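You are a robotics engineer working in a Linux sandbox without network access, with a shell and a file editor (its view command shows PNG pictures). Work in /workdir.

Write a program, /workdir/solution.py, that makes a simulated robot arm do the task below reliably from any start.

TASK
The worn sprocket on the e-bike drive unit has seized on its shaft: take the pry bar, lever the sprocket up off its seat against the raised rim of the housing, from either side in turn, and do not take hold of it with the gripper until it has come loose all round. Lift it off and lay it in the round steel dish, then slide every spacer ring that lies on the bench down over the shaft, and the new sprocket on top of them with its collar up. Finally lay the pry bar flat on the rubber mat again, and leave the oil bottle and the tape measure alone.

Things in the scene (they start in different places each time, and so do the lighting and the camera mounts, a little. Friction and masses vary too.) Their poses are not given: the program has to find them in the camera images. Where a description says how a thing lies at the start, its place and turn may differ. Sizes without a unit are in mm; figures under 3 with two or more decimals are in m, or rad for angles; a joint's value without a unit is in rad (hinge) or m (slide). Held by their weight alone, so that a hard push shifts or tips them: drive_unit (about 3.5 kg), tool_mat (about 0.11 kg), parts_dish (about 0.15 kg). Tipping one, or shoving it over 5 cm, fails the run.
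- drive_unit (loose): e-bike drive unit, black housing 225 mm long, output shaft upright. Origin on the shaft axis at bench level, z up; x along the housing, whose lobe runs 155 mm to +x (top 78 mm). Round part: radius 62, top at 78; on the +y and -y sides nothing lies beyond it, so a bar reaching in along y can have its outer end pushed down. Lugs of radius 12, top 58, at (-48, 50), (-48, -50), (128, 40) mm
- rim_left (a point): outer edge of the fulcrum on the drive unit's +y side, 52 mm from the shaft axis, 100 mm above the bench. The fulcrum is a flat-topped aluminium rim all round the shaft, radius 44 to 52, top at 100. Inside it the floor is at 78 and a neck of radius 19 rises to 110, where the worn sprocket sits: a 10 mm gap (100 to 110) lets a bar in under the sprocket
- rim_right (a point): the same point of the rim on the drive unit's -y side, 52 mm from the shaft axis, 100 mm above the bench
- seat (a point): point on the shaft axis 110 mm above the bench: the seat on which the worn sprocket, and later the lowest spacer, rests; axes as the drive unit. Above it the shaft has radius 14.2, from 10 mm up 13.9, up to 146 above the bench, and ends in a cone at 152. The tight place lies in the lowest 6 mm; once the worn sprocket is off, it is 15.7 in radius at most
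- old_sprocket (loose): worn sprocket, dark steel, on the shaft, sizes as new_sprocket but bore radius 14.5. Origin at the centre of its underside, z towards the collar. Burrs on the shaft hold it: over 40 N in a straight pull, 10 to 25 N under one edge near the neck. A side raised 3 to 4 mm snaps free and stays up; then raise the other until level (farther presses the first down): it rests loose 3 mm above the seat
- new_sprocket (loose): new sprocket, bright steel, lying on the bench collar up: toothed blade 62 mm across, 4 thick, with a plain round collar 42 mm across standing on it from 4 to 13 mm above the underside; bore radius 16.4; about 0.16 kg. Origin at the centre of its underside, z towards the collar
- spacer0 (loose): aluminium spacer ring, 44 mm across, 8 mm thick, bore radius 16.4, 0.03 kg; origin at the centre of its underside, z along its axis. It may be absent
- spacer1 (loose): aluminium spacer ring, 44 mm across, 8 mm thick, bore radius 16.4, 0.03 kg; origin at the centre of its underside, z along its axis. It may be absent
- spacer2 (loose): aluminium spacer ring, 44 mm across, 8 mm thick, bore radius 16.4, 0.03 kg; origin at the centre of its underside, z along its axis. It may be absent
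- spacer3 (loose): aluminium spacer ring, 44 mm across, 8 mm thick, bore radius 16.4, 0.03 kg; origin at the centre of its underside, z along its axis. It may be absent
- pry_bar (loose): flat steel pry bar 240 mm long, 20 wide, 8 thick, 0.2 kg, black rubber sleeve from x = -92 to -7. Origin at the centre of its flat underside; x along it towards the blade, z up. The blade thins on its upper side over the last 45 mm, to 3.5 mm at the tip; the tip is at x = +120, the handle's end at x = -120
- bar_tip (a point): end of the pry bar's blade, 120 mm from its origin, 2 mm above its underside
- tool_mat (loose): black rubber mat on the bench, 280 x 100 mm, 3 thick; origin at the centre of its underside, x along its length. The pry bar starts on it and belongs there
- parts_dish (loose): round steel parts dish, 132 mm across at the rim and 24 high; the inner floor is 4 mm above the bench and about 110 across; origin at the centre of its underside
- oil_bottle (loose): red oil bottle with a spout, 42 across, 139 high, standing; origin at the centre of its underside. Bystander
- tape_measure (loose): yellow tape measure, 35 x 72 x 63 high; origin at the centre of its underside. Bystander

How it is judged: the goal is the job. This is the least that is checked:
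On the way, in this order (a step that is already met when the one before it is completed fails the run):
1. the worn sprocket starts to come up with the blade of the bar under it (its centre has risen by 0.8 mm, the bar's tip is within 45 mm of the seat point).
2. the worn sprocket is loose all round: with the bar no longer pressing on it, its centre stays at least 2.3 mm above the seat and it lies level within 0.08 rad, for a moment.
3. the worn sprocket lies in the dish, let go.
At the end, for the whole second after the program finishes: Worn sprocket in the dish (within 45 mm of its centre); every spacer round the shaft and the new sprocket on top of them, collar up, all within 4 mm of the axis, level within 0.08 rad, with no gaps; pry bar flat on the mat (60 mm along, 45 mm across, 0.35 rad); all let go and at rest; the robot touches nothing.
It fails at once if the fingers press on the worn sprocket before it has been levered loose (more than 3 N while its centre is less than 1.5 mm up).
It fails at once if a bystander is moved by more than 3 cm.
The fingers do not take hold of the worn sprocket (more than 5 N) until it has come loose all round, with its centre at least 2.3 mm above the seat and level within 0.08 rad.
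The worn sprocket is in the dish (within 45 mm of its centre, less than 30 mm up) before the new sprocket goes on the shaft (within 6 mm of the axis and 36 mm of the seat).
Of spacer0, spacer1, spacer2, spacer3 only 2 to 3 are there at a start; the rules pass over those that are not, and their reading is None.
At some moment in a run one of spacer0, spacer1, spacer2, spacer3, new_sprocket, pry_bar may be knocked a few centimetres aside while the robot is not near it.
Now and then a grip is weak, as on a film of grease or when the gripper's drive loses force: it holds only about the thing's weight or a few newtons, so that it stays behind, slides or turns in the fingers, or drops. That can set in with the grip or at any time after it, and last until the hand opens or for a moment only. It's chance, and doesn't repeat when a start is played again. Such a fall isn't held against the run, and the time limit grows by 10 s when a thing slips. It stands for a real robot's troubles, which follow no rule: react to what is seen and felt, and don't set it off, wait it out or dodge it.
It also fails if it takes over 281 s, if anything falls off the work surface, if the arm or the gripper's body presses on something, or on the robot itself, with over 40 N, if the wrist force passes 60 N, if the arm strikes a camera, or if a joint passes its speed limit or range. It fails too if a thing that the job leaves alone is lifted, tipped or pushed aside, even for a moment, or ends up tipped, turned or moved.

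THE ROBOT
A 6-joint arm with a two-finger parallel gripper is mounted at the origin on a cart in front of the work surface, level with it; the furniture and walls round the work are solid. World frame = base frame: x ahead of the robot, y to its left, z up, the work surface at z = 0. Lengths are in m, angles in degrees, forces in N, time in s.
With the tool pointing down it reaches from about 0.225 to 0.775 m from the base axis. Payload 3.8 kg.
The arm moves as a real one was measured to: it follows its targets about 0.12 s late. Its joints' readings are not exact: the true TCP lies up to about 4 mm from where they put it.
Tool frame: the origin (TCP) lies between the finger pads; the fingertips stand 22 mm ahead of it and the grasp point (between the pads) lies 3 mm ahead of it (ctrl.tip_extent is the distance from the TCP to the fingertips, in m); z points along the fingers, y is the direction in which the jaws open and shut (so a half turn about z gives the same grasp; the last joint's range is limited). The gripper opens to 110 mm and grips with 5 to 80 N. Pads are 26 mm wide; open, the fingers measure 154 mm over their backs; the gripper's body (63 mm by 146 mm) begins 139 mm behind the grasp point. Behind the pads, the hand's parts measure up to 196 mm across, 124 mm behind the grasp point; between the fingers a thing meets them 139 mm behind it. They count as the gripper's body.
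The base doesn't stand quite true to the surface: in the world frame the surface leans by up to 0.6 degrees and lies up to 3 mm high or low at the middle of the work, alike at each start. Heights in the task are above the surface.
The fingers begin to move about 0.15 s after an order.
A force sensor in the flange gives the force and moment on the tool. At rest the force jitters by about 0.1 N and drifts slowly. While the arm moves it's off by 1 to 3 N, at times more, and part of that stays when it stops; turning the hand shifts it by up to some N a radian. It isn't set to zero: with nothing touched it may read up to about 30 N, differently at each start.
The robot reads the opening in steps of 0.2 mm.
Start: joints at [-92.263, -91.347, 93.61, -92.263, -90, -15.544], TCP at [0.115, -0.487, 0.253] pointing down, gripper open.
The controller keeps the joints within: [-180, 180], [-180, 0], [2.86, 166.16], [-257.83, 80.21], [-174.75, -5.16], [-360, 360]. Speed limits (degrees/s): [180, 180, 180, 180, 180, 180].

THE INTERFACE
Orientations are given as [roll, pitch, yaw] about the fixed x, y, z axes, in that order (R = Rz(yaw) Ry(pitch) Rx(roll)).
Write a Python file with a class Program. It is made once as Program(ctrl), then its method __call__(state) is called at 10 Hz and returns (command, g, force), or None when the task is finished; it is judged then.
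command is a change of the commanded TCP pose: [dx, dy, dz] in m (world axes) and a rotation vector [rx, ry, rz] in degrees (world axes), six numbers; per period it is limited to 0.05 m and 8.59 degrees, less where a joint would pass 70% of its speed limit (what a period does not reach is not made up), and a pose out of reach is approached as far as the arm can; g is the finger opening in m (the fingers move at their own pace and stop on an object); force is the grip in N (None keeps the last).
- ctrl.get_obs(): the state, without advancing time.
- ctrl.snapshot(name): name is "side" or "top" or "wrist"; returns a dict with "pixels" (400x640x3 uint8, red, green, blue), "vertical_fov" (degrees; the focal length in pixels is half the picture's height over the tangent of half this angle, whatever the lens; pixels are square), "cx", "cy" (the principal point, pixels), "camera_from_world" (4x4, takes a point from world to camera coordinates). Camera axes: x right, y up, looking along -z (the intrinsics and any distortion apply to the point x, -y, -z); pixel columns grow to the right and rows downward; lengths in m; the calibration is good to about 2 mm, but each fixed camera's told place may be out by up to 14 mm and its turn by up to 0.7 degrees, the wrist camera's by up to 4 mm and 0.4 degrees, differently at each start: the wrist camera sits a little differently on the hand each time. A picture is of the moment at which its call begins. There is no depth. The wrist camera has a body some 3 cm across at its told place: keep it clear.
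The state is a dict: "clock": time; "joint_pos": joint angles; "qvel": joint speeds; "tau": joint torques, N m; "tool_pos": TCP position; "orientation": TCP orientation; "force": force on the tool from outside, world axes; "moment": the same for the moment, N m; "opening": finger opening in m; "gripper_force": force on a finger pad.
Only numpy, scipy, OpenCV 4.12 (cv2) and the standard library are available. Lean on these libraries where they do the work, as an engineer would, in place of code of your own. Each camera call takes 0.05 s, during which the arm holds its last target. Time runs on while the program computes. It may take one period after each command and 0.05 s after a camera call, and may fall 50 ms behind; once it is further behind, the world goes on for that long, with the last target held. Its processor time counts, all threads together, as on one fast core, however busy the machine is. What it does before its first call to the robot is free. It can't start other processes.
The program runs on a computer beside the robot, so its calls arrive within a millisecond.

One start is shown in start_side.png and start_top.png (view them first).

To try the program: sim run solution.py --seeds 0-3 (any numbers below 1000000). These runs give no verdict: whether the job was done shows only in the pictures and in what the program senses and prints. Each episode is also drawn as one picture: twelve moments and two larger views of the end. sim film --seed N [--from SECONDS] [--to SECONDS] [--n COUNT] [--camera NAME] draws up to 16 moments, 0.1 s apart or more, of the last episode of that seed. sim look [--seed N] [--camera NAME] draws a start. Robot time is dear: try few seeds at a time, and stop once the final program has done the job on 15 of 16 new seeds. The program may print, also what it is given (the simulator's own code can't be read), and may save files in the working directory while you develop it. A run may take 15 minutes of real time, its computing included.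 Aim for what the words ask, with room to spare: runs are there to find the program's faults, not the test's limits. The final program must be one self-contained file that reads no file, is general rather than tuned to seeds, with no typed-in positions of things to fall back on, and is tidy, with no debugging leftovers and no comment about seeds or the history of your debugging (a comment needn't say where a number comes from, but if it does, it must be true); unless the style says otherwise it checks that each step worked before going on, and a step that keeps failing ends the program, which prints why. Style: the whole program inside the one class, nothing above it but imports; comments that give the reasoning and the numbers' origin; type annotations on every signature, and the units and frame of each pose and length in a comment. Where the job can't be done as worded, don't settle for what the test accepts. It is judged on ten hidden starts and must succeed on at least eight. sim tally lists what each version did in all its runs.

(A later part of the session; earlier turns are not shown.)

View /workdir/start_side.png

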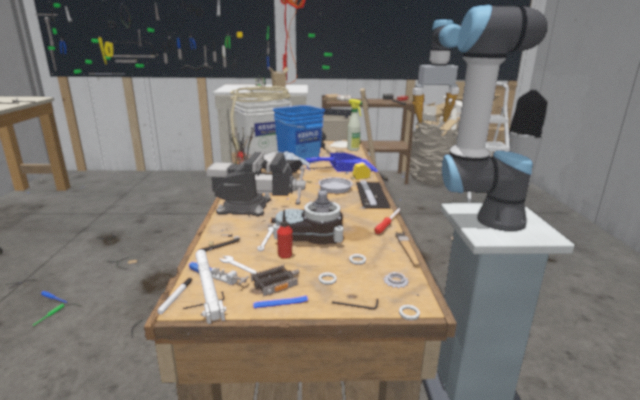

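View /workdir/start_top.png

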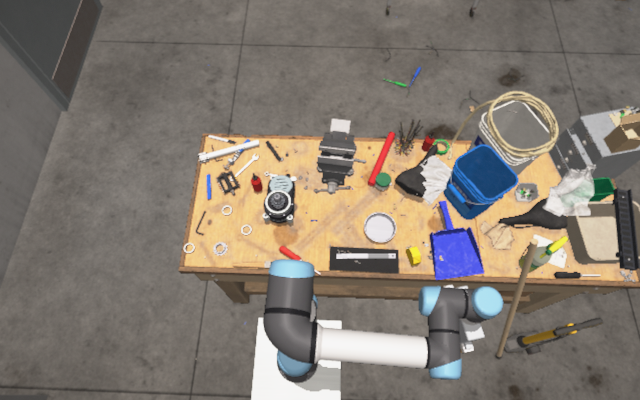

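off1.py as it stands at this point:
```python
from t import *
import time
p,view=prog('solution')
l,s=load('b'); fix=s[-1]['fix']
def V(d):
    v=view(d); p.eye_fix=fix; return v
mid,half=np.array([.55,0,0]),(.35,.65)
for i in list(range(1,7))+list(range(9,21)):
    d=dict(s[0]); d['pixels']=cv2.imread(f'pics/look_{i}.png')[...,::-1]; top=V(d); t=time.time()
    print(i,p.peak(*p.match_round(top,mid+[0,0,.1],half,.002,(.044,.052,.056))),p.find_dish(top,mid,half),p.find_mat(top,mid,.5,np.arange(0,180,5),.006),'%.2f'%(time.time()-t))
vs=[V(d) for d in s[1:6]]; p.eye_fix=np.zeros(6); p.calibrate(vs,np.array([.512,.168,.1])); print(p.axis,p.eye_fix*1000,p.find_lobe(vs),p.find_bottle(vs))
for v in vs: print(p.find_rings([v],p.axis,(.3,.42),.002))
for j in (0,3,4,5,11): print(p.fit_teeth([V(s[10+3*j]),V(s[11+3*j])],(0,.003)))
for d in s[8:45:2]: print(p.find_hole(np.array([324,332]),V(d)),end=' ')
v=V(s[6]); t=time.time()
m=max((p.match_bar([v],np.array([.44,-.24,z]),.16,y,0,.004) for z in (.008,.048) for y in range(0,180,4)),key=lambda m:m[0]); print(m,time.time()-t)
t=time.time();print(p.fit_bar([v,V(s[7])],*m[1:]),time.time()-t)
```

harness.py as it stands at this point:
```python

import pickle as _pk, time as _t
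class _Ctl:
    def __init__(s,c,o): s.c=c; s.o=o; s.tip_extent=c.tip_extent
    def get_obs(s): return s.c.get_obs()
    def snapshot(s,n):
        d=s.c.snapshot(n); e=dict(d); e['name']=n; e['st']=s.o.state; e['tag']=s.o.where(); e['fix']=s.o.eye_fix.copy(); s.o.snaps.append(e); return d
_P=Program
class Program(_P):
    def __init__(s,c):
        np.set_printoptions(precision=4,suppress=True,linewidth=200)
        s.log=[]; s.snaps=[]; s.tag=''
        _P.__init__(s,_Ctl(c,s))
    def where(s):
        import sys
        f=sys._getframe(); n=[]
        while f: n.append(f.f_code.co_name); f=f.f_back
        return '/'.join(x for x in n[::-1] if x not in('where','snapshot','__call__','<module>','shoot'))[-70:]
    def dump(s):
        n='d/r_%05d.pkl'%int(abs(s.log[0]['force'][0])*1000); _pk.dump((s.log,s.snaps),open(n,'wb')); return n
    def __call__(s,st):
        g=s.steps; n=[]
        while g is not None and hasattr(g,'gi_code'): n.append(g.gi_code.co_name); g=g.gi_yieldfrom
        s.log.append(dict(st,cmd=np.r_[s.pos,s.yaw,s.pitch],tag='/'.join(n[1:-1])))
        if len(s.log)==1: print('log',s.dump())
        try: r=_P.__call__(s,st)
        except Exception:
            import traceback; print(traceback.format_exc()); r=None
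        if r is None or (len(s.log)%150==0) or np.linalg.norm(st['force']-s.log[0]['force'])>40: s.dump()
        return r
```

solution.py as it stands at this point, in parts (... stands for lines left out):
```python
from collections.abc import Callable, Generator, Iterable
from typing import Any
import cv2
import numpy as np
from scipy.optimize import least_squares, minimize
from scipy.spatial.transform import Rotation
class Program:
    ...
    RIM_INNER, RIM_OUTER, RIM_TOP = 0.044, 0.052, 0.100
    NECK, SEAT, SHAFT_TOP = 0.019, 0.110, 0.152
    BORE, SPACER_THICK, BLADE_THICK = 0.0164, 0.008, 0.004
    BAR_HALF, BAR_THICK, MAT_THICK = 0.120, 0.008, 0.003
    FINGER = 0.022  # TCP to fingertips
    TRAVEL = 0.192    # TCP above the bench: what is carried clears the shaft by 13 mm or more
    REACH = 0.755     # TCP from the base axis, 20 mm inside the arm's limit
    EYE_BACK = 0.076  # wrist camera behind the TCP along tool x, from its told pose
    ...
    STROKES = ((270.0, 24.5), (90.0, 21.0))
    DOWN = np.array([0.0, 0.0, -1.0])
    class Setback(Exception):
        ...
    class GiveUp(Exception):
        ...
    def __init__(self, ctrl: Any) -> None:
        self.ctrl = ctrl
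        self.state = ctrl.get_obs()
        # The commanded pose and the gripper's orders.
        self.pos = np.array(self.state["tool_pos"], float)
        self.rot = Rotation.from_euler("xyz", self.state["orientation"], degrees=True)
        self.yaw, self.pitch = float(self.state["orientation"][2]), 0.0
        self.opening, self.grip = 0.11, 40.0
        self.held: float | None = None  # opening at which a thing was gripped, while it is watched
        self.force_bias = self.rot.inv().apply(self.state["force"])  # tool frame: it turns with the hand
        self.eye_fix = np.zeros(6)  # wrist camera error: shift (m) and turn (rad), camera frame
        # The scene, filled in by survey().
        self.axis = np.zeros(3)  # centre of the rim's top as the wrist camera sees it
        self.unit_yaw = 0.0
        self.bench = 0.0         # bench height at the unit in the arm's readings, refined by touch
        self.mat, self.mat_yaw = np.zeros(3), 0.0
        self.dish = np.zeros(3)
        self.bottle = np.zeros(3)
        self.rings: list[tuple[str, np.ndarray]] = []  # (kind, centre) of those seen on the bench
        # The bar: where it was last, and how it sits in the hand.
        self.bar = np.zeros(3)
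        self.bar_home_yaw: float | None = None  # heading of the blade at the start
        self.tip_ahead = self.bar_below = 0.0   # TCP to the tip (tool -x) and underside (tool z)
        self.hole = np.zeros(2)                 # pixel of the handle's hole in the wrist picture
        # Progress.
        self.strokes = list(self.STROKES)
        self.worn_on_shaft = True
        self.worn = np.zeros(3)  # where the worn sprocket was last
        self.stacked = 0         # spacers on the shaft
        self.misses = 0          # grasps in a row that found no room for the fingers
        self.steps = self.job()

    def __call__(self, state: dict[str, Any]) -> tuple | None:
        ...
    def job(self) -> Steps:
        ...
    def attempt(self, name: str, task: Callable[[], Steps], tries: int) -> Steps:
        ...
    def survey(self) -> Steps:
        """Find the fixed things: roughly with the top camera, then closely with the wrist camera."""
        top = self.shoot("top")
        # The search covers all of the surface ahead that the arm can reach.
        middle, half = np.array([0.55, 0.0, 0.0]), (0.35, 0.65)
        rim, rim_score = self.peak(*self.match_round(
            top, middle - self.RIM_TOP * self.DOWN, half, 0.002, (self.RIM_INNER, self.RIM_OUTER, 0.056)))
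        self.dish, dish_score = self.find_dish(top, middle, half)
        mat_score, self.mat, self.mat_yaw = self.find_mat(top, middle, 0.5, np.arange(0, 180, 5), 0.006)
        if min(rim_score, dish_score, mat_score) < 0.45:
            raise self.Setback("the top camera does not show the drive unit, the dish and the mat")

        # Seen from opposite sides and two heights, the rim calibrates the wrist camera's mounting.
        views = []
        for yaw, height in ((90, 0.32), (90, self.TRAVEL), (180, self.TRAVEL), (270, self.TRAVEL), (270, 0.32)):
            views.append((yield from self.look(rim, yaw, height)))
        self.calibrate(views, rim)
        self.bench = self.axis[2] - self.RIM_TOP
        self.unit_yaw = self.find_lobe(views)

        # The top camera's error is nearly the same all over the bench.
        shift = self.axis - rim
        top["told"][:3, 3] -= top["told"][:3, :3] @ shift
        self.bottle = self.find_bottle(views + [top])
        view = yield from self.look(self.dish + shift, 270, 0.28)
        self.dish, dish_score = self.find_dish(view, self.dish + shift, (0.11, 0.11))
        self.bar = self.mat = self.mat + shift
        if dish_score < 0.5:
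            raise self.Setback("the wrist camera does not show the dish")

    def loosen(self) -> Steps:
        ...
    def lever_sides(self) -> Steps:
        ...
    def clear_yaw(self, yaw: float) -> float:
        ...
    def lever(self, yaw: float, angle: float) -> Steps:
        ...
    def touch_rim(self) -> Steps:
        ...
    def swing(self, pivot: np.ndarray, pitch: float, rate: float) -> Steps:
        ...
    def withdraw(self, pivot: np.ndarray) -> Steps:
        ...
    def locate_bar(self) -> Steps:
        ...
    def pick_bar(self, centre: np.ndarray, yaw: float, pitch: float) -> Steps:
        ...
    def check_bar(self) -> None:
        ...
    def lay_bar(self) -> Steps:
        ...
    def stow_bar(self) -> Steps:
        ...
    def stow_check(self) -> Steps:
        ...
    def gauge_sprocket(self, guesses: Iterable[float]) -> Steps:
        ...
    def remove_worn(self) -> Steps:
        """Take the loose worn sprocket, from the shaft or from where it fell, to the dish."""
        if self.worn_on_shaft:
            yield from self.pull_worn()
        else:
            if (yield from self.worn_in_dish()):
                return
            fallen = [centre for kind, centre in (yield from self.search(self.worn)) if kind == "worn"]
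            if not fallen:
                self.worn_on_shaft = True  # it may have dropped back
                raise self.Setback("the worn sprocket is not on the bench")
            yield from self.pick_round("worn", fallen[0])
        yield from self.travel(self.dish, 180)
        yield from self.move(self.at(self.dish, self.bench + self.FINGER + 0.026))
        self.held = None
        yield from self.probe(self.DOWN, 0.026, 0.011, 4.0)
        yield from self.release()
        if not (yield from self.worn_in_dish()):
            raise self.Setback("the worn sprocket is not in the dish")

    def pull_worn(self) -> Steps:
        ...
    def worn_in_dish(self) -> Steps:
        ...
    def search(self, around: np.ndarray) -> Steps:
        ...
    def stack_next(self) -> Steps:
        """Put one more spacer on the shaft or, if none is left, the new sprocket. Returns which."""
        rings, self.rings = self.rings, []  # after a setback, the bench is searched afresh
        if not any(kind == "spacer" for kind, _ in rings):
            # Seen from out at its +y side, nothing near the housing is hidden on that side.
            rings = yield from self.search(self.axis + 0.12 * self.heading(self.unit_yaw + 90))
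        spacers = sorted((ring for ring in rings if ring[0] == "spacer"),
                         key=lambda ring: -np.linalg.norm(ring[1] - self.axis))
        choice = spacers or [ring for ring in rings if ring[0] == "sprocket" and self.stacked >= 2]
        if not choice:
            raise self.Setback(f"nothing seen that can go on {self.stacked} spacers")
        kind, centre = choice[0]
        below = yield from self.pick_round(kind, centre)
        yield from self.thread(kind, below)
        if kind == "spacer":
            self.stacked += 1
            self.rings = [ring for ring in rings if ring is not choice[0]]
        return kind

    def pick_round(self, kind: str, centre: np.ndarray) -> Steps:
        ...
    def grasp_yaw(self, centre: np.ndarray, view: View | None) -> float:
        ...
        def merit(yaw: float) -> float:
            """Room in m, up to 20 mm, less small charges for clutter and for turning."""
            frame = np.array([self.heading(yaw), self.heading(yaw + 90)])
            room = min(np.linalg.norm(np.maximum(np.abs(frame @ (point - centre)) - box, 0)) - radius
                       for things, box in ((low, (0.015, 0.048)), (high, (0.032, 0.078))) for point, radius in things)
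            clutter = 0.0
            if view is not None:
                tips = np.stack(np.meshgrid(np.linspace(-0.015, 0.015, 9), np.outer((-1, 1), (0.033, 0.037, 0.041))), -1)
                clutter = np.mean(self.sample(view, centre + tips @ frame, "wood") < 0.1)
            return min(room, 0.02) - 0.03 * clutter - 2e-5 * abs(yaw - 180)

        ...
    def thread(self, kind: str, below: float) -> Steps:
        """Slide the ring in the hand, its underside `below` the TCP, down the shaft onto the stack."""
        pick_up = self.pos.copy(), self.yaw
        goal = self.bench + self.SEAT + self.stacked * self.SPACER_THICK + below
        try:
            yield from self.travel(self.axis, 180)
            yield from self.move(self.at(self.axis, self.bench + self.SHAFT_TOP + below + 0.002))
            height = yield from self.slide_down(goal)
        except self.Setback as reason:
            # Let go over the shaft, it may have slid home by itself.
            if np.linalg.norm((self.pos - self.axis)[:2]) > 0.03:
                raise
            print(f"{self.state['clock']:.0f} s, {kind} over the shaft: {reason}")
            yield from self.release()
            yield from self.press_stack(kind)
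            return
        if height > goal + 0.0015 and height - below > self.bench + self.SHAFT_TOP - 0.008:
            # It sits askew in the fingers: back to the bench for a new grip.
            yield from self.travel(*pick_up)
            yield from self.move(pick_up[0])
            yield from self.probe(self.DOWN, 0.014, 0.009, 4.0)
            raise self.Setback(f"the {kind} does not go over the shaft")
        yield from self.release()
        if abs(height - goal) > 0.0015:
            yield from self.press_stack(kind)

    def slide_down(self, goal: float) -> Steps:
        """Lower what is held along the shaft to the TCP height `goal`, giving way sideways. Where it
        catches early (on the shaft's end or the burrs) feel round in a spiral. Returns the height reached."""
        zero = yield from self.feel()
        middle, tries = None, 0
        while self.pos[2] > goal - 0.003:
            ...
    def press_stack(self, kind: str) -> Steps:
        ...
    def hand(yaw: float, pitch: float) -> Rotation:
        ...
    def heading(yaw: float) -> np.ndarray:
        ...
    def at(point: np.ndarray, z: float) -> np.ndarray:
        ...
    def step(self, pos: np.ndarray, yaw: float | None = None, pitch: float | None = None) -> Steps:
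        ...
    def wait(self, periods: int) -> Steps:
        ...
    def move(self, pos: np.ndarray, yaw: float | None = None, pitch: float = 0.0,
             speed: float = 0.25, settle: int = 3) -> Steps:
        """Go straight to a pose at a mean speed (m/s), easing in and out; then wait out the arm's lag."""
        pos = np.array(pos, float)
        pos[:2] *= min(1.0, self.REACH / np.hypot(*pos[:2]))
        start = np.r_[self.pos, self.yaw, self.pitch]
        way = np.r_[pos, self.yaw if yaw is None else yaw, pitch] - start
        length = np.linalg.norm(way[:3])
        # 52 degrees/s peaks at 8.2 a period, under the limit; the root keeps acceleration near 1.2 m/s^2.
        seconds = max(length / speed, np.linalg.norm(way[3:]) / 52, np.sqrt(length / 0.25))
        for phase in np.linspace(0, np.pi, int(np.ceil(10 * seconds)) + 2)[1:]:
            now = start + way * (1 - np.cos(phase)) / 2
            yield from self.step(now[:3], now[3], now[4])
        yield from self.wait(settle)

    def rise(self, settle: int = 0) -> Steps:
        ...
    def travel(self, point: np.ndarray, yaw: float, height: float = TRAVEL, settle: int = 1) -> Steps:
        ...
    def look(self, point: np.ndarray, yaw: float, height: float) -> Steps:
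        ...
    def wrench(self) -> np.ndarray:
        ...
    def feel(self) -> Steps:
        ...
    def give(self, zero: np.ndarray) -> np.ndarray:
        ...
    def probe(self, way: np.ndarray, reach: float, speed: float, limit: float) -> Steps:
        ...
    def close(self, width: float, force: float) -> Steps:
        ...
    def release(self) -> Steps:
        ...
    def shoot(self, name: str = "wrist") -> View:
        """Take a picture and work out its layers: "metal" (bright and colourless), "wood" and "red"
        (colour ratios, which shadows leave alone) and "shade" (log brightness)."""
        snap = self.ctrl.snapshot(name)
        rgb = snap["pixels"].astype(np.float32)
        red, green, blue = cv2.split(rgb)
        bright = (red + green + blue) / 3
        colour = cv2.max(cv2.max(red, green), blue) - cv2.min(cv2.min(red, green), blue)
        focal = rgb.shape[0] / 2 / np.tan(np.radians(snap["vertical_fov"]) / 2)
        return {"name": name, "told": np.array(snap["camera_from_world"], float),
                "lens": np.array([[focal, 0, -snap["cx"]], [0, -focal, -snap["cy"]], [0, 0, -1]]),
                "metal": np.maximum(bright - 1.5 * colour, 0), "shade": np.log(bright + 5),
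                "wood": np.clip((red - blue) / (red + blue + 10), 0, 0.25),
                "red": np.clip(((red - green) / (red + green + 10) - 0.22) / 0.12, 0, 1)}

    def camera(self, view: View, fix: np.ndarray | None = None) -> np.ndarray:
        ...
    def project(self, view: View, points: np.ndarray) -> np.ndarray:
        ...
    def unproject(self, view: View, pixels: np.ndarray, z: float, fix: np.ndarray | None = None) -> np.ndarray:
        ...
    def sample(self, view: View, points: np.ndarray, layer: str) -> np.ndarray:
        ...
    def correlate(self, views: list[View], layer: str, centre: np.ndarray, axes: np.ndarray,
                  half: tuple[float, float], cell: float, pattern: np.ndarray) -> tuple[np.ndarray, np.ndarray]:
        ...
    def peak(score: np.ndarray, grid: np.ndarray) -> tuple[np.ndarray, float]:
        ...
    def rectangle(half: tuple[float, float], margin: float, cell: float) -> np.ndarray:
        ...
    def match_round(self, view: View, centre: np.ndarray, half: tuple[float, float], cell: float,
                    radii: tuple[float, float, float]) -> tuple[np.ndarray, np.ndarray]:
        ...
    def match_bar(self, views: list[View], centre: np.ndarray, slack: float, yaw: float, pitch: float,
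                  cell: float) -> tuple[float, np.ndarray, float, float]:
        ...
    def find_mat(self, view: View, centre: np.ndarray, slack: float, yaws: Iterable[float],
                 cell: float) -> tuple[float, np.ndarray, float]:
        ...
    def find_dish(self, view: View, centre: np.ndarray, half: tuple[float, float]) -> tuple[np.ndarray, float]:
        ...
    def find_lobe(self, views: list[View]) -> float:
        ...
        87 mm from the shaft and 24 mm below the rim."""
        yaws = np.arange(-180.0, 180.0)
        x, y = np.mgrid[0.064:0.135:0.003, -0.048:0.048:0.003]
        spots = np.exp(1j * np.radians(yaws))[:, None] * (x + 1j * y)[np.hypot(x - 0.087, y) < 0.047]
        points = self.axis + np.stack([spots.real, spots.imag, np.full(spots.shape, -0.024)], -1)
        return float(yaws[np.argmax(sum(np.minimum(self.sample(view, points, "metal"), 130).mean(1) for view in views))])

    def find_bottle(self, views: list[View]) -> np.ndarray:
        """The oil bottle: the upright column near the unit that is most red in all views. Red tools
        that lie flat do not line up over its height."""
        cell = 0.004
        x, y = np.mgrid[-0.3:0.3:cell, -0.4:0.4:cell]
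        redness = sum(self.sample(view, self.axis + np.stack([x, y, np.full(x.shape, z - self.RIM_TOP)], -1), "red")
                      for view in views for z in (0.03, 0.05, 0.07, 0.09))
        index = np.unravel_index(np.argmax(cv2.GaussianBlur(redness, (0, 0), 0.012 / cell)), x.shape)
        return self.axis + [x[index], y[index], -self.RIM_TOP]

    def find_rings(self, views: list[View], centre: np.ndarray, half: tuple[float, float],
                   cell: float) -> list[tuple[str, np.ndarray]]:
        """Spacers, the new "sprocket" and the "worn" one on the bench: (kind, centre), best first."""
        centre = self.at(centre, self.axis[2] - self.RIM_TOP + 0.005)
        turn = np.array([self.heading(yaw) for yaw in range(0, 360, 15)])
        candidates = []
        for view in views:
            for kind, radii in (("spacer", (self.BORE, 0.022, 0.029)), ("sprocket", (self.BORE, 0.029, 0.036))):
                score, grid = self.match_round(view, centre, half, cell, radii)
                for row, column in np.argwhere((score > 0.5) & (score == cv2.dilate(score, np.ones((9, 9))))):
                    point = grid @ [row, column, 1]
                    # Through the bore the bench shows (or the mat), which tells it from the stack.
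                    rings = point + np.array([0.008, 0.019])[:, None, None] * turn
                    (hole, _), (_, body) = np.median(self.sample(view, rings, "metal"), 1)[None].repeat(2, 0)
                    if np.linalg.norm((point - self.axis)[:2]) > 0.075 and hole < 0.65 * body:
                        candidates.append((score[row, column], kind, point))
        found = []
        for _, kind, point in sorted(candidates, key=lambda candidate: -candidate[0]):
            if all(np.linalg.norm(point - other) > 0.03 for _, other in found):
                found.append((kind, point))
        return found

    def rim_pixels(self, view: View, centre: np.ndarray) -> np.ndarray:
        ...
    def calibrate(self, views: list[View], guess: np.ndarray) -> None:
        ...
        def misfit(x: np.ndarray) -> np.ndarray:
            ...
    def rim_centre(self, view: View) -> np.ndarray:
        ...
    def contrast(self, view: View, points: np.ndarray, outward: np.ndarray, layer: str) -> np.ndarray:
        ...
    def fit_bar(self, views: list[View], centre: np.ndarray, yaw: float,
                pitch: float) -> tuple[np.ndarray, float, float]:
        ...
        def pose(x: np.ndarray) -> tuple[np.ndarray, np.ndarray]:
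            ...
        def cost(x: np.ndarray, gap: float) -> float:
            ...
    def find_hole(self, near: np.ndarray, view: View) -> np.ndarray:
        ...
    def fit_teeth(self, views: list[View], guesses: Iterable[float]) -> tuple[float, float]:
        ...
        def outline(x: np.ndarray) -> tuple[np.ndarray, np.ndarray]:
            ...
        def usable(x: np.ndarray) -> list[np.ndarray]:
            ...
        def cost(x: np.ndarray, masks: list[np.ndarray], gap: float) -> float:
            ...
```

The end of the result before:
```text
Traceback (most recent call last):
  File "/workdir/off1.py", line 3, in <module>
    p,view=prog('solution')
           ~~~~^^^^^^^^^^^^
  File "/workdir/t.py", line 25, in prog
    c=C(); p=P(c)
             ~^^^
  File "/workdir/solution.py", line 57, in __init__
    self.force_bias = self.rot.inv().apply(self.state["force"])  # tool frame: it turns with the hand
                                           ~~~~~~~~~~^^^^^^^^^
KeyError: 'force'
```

```bash
cd /workdir; python3 - <<'E'
s=open('solution.py').read()
s=s.replace('''        self.force_bias = self.rot.inv().apply(self.state["force"])  # tool frame: it turns with the hand
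''','')
s=s.replace('''        for phase in np.linspace(0, np.pi, int(np.ceil(10 * seconds)) + 2)[1:]:
            now = start + way * (1 - np.cos(phase)) / 2
            yield from self.step(now[:3], now[3], now[4])
''','''        zero = self.rot.inv().apply(self.state["force"])  # tool frame: the sensor's offset turns with the hand
        for phase in np.linspace(0, np.pi, int(np.ceil(10 * seconds)) + 2)[1:]:
            now = start + way * (1 - np.cos(phase)) / 2
            yield from self.step(now[:3], now[3], now[4])
            if way[2] < 0.001 and np.linalg.norm(self.state["force"] - self.rot.apply(zero)) > 20:
                yield from self.step(self.state["tool_pos"] - 0.002 * self.DOWN)
                raise self.Setback("the hand ran into something")
''')
open('solution.py','w').write(s)
E
python3 off1.py
```

```text
1 (array([0.548, 0.136, 0.1  ]), 0.6831915974617004) (array([ 0.55 , -0.384,  0.012]), 0.9420849084854126) (0.9001426696777344, array([ 0.404, -0.309,  0.   ]), 80.0) 0.08
2 (array([0.512, 0.168, 0.1  ]), 0.729810357093811) (array([ 0.577, -0.354,  0.012]), 0.9169584512710571) (0.9246106147766113, array([ 0.436, -0.216,  0.   ]), 90.0) 0.04
3 (array([0.464, 0.014, 0.1  ]), 0.6746063828468323) (array([ 0.577, -0.252,  0.012]), 0.9321512579917908) (0.9050688147544861, array([ 0.391, -0.233,  0.   ]), 85.0) 0.05
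4 (array([0.472, 0.058, 0.1  ]), 0.7323917746543884) (array([ 0.556, -0.246,  0.012]), 0.9300764203071594) (0.8833069205284119, array([ 0.4  , -0.264,  0.   ]), 90.0) 0.04
5 (array([0.46 , 0.186, 0.1  ]), 0.6934778094291687) (array([ 0.553, -0.264,  0.012]), 0.9239856004714966) (0.8996803164482117, array([ 0.376, -0.228,  0.   ]), 90.0) 0.04
6 (array([0.536, 0.16 , 0.1  ]), 0.6983056664466858) (array([ 0.529, -0.321,  0.012]), 0.9397520422935486) (0.8632290959358215, array([ 0.39 , -0.245,  0.   ]), 85.0) 0.04
9 (array([0.526, 0.168, 0.1  ]), 0.7037700414657593) (array([ 0.562, -0.306,  0.012]), 0.9307282567024231) (0.8139664530754089, array([ 0.364, -0.312,  0.   ]), 90.0) 0.04
10 (array([0.442, 0.234, 0.1  ]), 0.7620331645011902) (array([ 0.61 , -0.231,  0.012]), 0.9121774435043335) (0.9185939431190491, array([ 0.448, -0.246,  0.   ]), 90.0) 0.06
11 (array([0.49 , 0.176, 0.1  ]), 0.7281843423843384) (array([ 0.514, -0.372,  0.012]), 0.9523015022277832) (0.8760656714439392, array([ 0.442, -0.114,  0.   ]), 90.0) 0.06
12 (array([0.534, 0.086, 0.1  ]), 0.6985929012298584) (array([ 0.451, -0.378,  0.012]), 0.9385114312171936) (0.8571404814720154, array([ 0.486, -0.153,  0.   ]), 80.0) 0.06
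13 (array([0.492, 0.116, 0.1  ]), 0.7007717490196228) (array([ 0.586, -0.309,  0.012]), 0.9533628225326538) (0.8147152662277222, array([ 0.448, -0.294,  0.   ]), 90.0) 0.06
14 (array([0.456, 0.088, 0.1  ]), 0.691743791103363) (array([ 0.469, -0.384,  0.012]), 0.932552695274353) (0.9027087092399597, array([ 0.404, -0.15 ,  0.   ]), 85.0) 0.06
15 (array([0.482, 0.142, 0.1  ]), 0.6636481881141663) (array([ 0.511, -0.21 ,  0.012]), 0.9433875679969788) (0.8733952641487122, array([ 0.374, -0.225,  0.   ]), 85.0) 0.06
16 (array([0.568, 0.1  , 0.1  ]), 0.7215396165847778) (array([ 0.601, -0.24 ,  0.012]), 0.92320716381073) (0.8170027136802673, array([ 0.46 , -0.186,  0.   ]), 90.0) 0.05
17 (array([0.548, 0.106, 0.1  ]), 0.6945561766624451) (array([ 0.526, -0.312,  0.012]), 0.9528002142906189) (0.9001078009605408, array([ 0.38 , -0.226,  0.   ]), 85.0) 0.04
18 (array([0.498, 0.236, 0.1  ]), 0.7358338236808777) (array([ 0.598, -0.228,  0.012]), 0.9155146479606628) (0.6904142498970032, array([ 0.012, -0.289,  0.   ]), 80.0) 0.04
19 (array([0.568, 0.18 , 0.1  ]), 0.6900637149810791) (array([ 0.472, -0.354,  0.012]), 0.9296151995658875) (0.87987220287323, array([ 0.484, -0.132,  0.   ]), 90.0) 0.04
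20 (array([0.554, 0.114, 0.1  ]), 0.7892634868621826) (array([ 0.598, -0.342,  0.012]), 0.9023352265357971) (0.7961980700492859, array([ 0.406, -0.168,  0.   ]), 90.0) 0.04
[0.525 0.152 0.098] [-0.978 -0.943 -0.199 -1.157  0.907  0.192] 16.0 [ 0.425  0.084 -0.002]
[('spacer', array([0.531, 0.258, 0.003])), ('spacer', array([0.557, 0.352, 0.003])), ('spacer', array([0.415, 0.38 , 0.003])), ('sprocket', array([0.437, 0.266, 0.003]))]
[('spacer', array([0.557, 0.352, 0.003])), ('spacer', array([0.531, 0.258, 0.003])), ('spacer', array([0.415, 0.382, 0.003])), ('sprocket', array([0.437, 0.266, 0.003]))]
[('spacer', array([0.531, 0.258, 0.003])), ('spacer', array([0.557, 0.352, 0.003])), ('spacer', array([0.415, 0.382, 0.003])), ('sprocket', array([0.437, 0.266, 0.003]))]
[('spacer', array([0.531, 0.258, 0.003])), ('sprocket', array([0.437, 0.266, 0.003]))]
[('spacer', array([0.531, 0.258, 0.003])), ('sprocket', array([0.437, 0.266, 0.003]))]
(np.float64(-0.00020887053496704288), np.float64(0.00627392919819972))
(np.float64(0.0009917643659959228), np.float64(0.07393765573316242))
(np.float64(0.0023900697393809795), np.float64(0.10012425064635569))
(np.float64(0.002588936519690574), np.float64(0.011387830443945226))
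(np.float64(0.002582102201993997), np.float64(0.013408595056230785))
[324 336] [324 336] [324 335] [324 336] [324 336] [324 335] [324 336] [324 336] [324 334] [324 336] [324 336] [324 334] [324 336] [324 336] [324 334] [324 336] [324 336] [324 334] [324 336] (0.8089686632156372, array([ 0.44 , -0.244,  0.008]), 92, 0) 0.04106783866882324
(array([ 0.442, -0.24 ,  0.011]), np.float64(90.23623438655092), np.float64(-0.6942030753289437)) 0.2816636562347412
```

```bash
cd /workdir; python3 - <<'E'
s=open('solution.py').read()
a=s.index('    def find_bottle'); b=s.index('    def find_rings')
s=s[:a]+'''    def find_bottle(self, top: View, views: list[View]) -> np.ndarray:
        """The oil bottle: the upright column near the unit that is red over its whole width, both from
        the top and in the best wrist view (the fingers hide it in some). Red tools are thinner."""
        cell = 0.003
        x, y = np.mgrid[-0.33:0.33:cell, -0.4:0.4:cell]
        disc = cv2.getStructuringElement(cv2.MORPH_ELLIPSE, (15, 15)).astype(np.float32)  # 42 mm across
        redness = [cv2.filter2D(sum(self.sample(view, self.axis + np.stack([x, y, np.full(x.shape, z)], -1), "red")
                                    for z in np.array([0.015, 0.05, 0.085]) - self.RIM_TOP), -1, disc)
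                   for view in [top] + views]
        index = np.unravel_index(np.argmax(redness[0] + np.max(redness[1:], 0)), x.shape)
        return self.axis + [x[index], y[index], -self.RIM_TOP]

'''+s[b:]
s=s.replace("self.find_bottle(views + [top])","self.find_bottle(top, views)")
s=s.replace('"wood": np.clip((red - blue) / (red + blue + 10), 0, 0.25),','"wood": np.clip(red - blue, 0, 130),')
s=s.replace('"wood") < 0.1)','"wood") < 20)')
s=s.replace('''"metal" (bright and colourless), "wood" and "red"
        (colour ratios, which shadows leave alone) and "shade" (log brightness)."""''','''"metal" (bright and colourless), "wood" (warm in
        colour), "red" (a colour ratio, which shadows leave alone) and "shade" (log brightness)."""''')
open('solution.py','w').write(s)
s=open('off1.py').read()
s=s.replace("p.find_bottle(vs)","p.find_bottle(top0,vs)").replace("vs=[V(d) for d in s[1:6]];","top0=V(s[0]); top0['told'][:3,3]-=top0['told'][:3,:3]@[.013,-.016,-.002]; vs=[V(d) for d in s[1:6]];")
s=s.replace("'%.2f'%(time.time()-t))\n","'%.2f'%(time.time()-t),end=' '); p.axis=np.array([.52,.15,.1]); print(p.find_bottle(top,[top]))\n",1)
open('off1.py','w').write(s)
E
python3 off1.py | head -19 | cut -d')' -f5- 
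cat > harness.py <<'E'

import pickle as _pk, sys as _sys
class _Ctl:
    def __init__(s,c,o): s.c=c; s.o=o; s.tip_extent=c.tip_extent
    def get_obs(s): return s.c.get_obs()
    def snapshot(s,n):
        d=s.c.snapshot(n); e=dict(d); e['name']=n; e['st']=s.o.state; e['tag']=s.o.where(); e['fix']=s.o.eye_fix.copy(); e['axis']=s.o.axis.copy(); s.o.snaps.append(e); return d
_P=Program
def _fmt(r):
    if isinstance(r,np.ndarray): return str((r*1000).round(1))
    if isinstance(r,(tuple,list)): return '('+' '.join(_fmt(x) for x in r)+')'
    return '%.4g'%r if isinstance(r,(float,np.floating)) else str(r)
class Program(_P):
    def __init__(s,c):
        np.set_printoptions(precision=4,suppress=True,linewidth=200)
        s.log=[]; s.snaps=[]; s.notes=[]
        _P.__init__(s,_Ctl(c,s))
    def note(s,*a): s.notes.append('%.1f '%s.state['clock']+' '.join(_fmt(x) for x in a))
    def where(s):
        f=_sys._getframe(); n=[]
        while f: n.append(f.f_code.co_name); f=f.f_back
        return '/'.join(x for x in n[::-1] if x not in('where','snapshot','__call__','<module>','shoot','main','attempt','job','_w','look'))[-70:]
    def dump(s):
        n='d/r_%05d.pkl'%int(abs(s.log[0]['force'][0])*1000); _pk.dump((s.log,s.snaps),open(n,'wb')); open(n[:-3]+'txt','w').write('\n'.join(s.notes)+'\n'); return n
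    def inject(s,r): return r
    def __call__(s,st):
        g=s.steps; n=[]
        while g is not None and hasattr(g,'gi_code'): n.append(g.gi_code.co_name); g=g.gi_yieldfrom
        s.tag='/'.join(x for x in n[1:-1] if x not in('_w','attempt'))
        s.log.append(dict(st,cmd=np.r_[s.pos,s.yaw,s.pitch],tag=s.tag))
        if len(s.log)==1: print('log',s.dump())
        try: r=_P.__call__(s,st)
        except Exception:
            import traceback; print(traceback.format_exc()); r=None
        if r is None:
            s.ctrl.snapshot('top'); s.ctrl.snapshot('side')
        if r is None or (len(s.log)%200==0) or (len(s.log)>1 and np.linalg.norm(st['force']-s.log[-2]['force'])>25): s.dump()
        return r if r is None else s.inject(r)
def _wrapg(n):
    def _w(s,*a,**k):
        r=yield from getattr(_P,n)(s,*a,**k); s.note(n,a if n in('slide_down','lever','close','pick_round','thread') else '',r,*((s.axis,s.bench,s.unit_yaw,s.bottle,s.dish,s.eye_fix) if n in('survey','pull_worn') else (s.state['opening'],) if n=='close' else (s.pos,) if n=='slide_down' else ())); return r
    setattr(Program,n,_w)
def _wrapf(n):
    def _w(s,*a,**k):
        r=getattr(_P,n)(s,*a,**k); s.note(n,r); return r
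    setattr(Program,n,_w)
for _n in 'survey probe touch_rim lever locate_bar gauge_sprocket pull_worn worn_in_dish slide_down close pick_round thread lay_bar'.split(): _wrapg(_n)
for _n in 'find_rings grasp_yaw find_mat clear_yaw'.split(): _wrapf(_n)
E
cat solution.py harness.py > dev.py; time sim run dev.py --seeds 0-2
```

```text
 (0.9297357201576233, array([ 0.404, -0.309,  0.   ]), 80.0) 0.04 [0.556 0.014 0.   ]
 (0.9604867100715637, array([ 0.436, -0.216,  0.   ]), 90.0) 0.04 [0.703 0.236 0.   ]
 (0.9223710298538208, array([ 0.391, -0.239,  0.   ]), 85.0) 0.04 [0.676 0.164 0.   ]
 (0.9052616953849792, array([ 0.4  , -0.264,  0.   ]), 90.0) 0.04 [0.694 0.155 0.   ]
 (0.9394016265869141, array([ 0.376, -0.228,  0.   ]), 90.0) 0.04 [0.649 0.179 0.   ]
 (0.8893813490867615, array([ 0.39 , -0.245,  0.   ]), 85.0) 0.04 [0.769 0.074 0.   ]
 (0.8814144730567932, array([ 0.364, -0.318,  0.   ]), 90.0) 0.04 [0.394 0.089 0.   ]
 (0.9369900822639465, array([ 0.448, -0.246,  0.   ]), 90.0) 0.04 [ 0.718 -0.25   0.   ]
 (0.9001480340957642, array([ 0.442, -0.114,  0.   ]), 90.0) 0.04 [0.673 0.23  0.   ]
 (0.8913776874542236, array([ 0.481, -0.152,  0.   ]), 80.0) 0.04 [0.682 0.194 0.   ]
 (0.914773166179657, array([ 0.448, -0.294,  0.   ]), 90.0) 0.04 [ 0.706 -0.25   0.   ]
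 (0.9203425049781799, array([ 0.404, -0.15 ,  0.   ]), 85.0) 0.04 [0.691 0.206 0.   ]
 (0.9050670266151428, array([ 0.374, -0.225,  0.   ]), 85.0) 0.04 [0.694 0.182 0.   ]
 (0.9172611832618713, array([ 0.46 , -0.186,  0.   ]), 90.0) 0.04 [0.688 0.206 0.   ]
 (0.9246813058853149, array([ 0.38 , -0.226,  0.   ]), 85.0) 0.04 [0.655 0.23  0.   ]
 (0.8895995020866394, array([ 0.382, -0.258,  0.   ]), 90.0) 0.04 [0.55  0.032 0.   ]
 (0.9205562472343445, array([ 0.484, -0.132,  0.   ]), 90.0) 0.04 [0.763 0.029 0.   ]
 (0.9609347581863403, array([ 0.406, -0.168,  0.   ]), 90.0) 0.04 [0.808 0.056 0.   ]
[0.525 0.152 0.098] [-0.978 -0.943 -0.199 -1.157  0.907  0.192] 16.0 [ 0.717  0.22  -0.002]
seed 0: ran (155.33 s, 0.68 s of it while the program computed)
  peaks (forces smoothed over 0.04 s; joint_speed as a share of its limit): {'wrist_N': 15.73, 'joint_speed': 0.6}
  printed:
    log d/r_05397.pkl
    Done: 3 spacers and the new sprocket are on the shaft.
seed 1: ran (145.42 s, 0.32 s of it while the program computed)
  peaks (forces smoothed over 0.04 s; joint_speed as a share of its limit): {'wrist_N': 13.9, 'joint_speed': 0.63}
  printed:
    log d/r_01423.pkl
    72 s, worn sprocket: the grip has gone weak
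    100 s, stacking: gripped 37 mm, not 44
    110 s, stacking: gripped 37 mm, not 44
    121 s, stacking: gripped 37 mm, not 44
    132 s, stacking: gripped 37 mm, not 44
    142 s, stacking: gripped 37 mm, not 44
    Stopped: stacking failed 5 times
seed 2: ran (149.41 s, 1.01 s of it while the program computed)
  peaks (forces smoothed over 0.04 s; joint_speed as a share of its limit): {'wrist_N': 33.5, 'joint_speed': 0.57}
  printed:
    log d/r_00406.pkl
    21 s, levering: the bar has moved in the fingers
    100 s, stacking: gripped 37 mm, not 44
    112 s, stacking: gripped 37 mm, not 44
    123 s, stacking: gripped 37 mm, not 44
    135 s, stacking: gripped 37 mm, not 44
    146 s, stacking: gripped 37 mm, not 44
    Stopped: stacking failed 5 times
seed 0 drawn, picture: /workdir/pics/film_9_0.png
seed 1 drawn, picture: /workdir/pics/film_9_1.png
seed 2 drawn, picture: /workdir/pics/film_9_2.png
3 run

real	6m4.983s
user	0m0.042s
sys	0m0.004s
```

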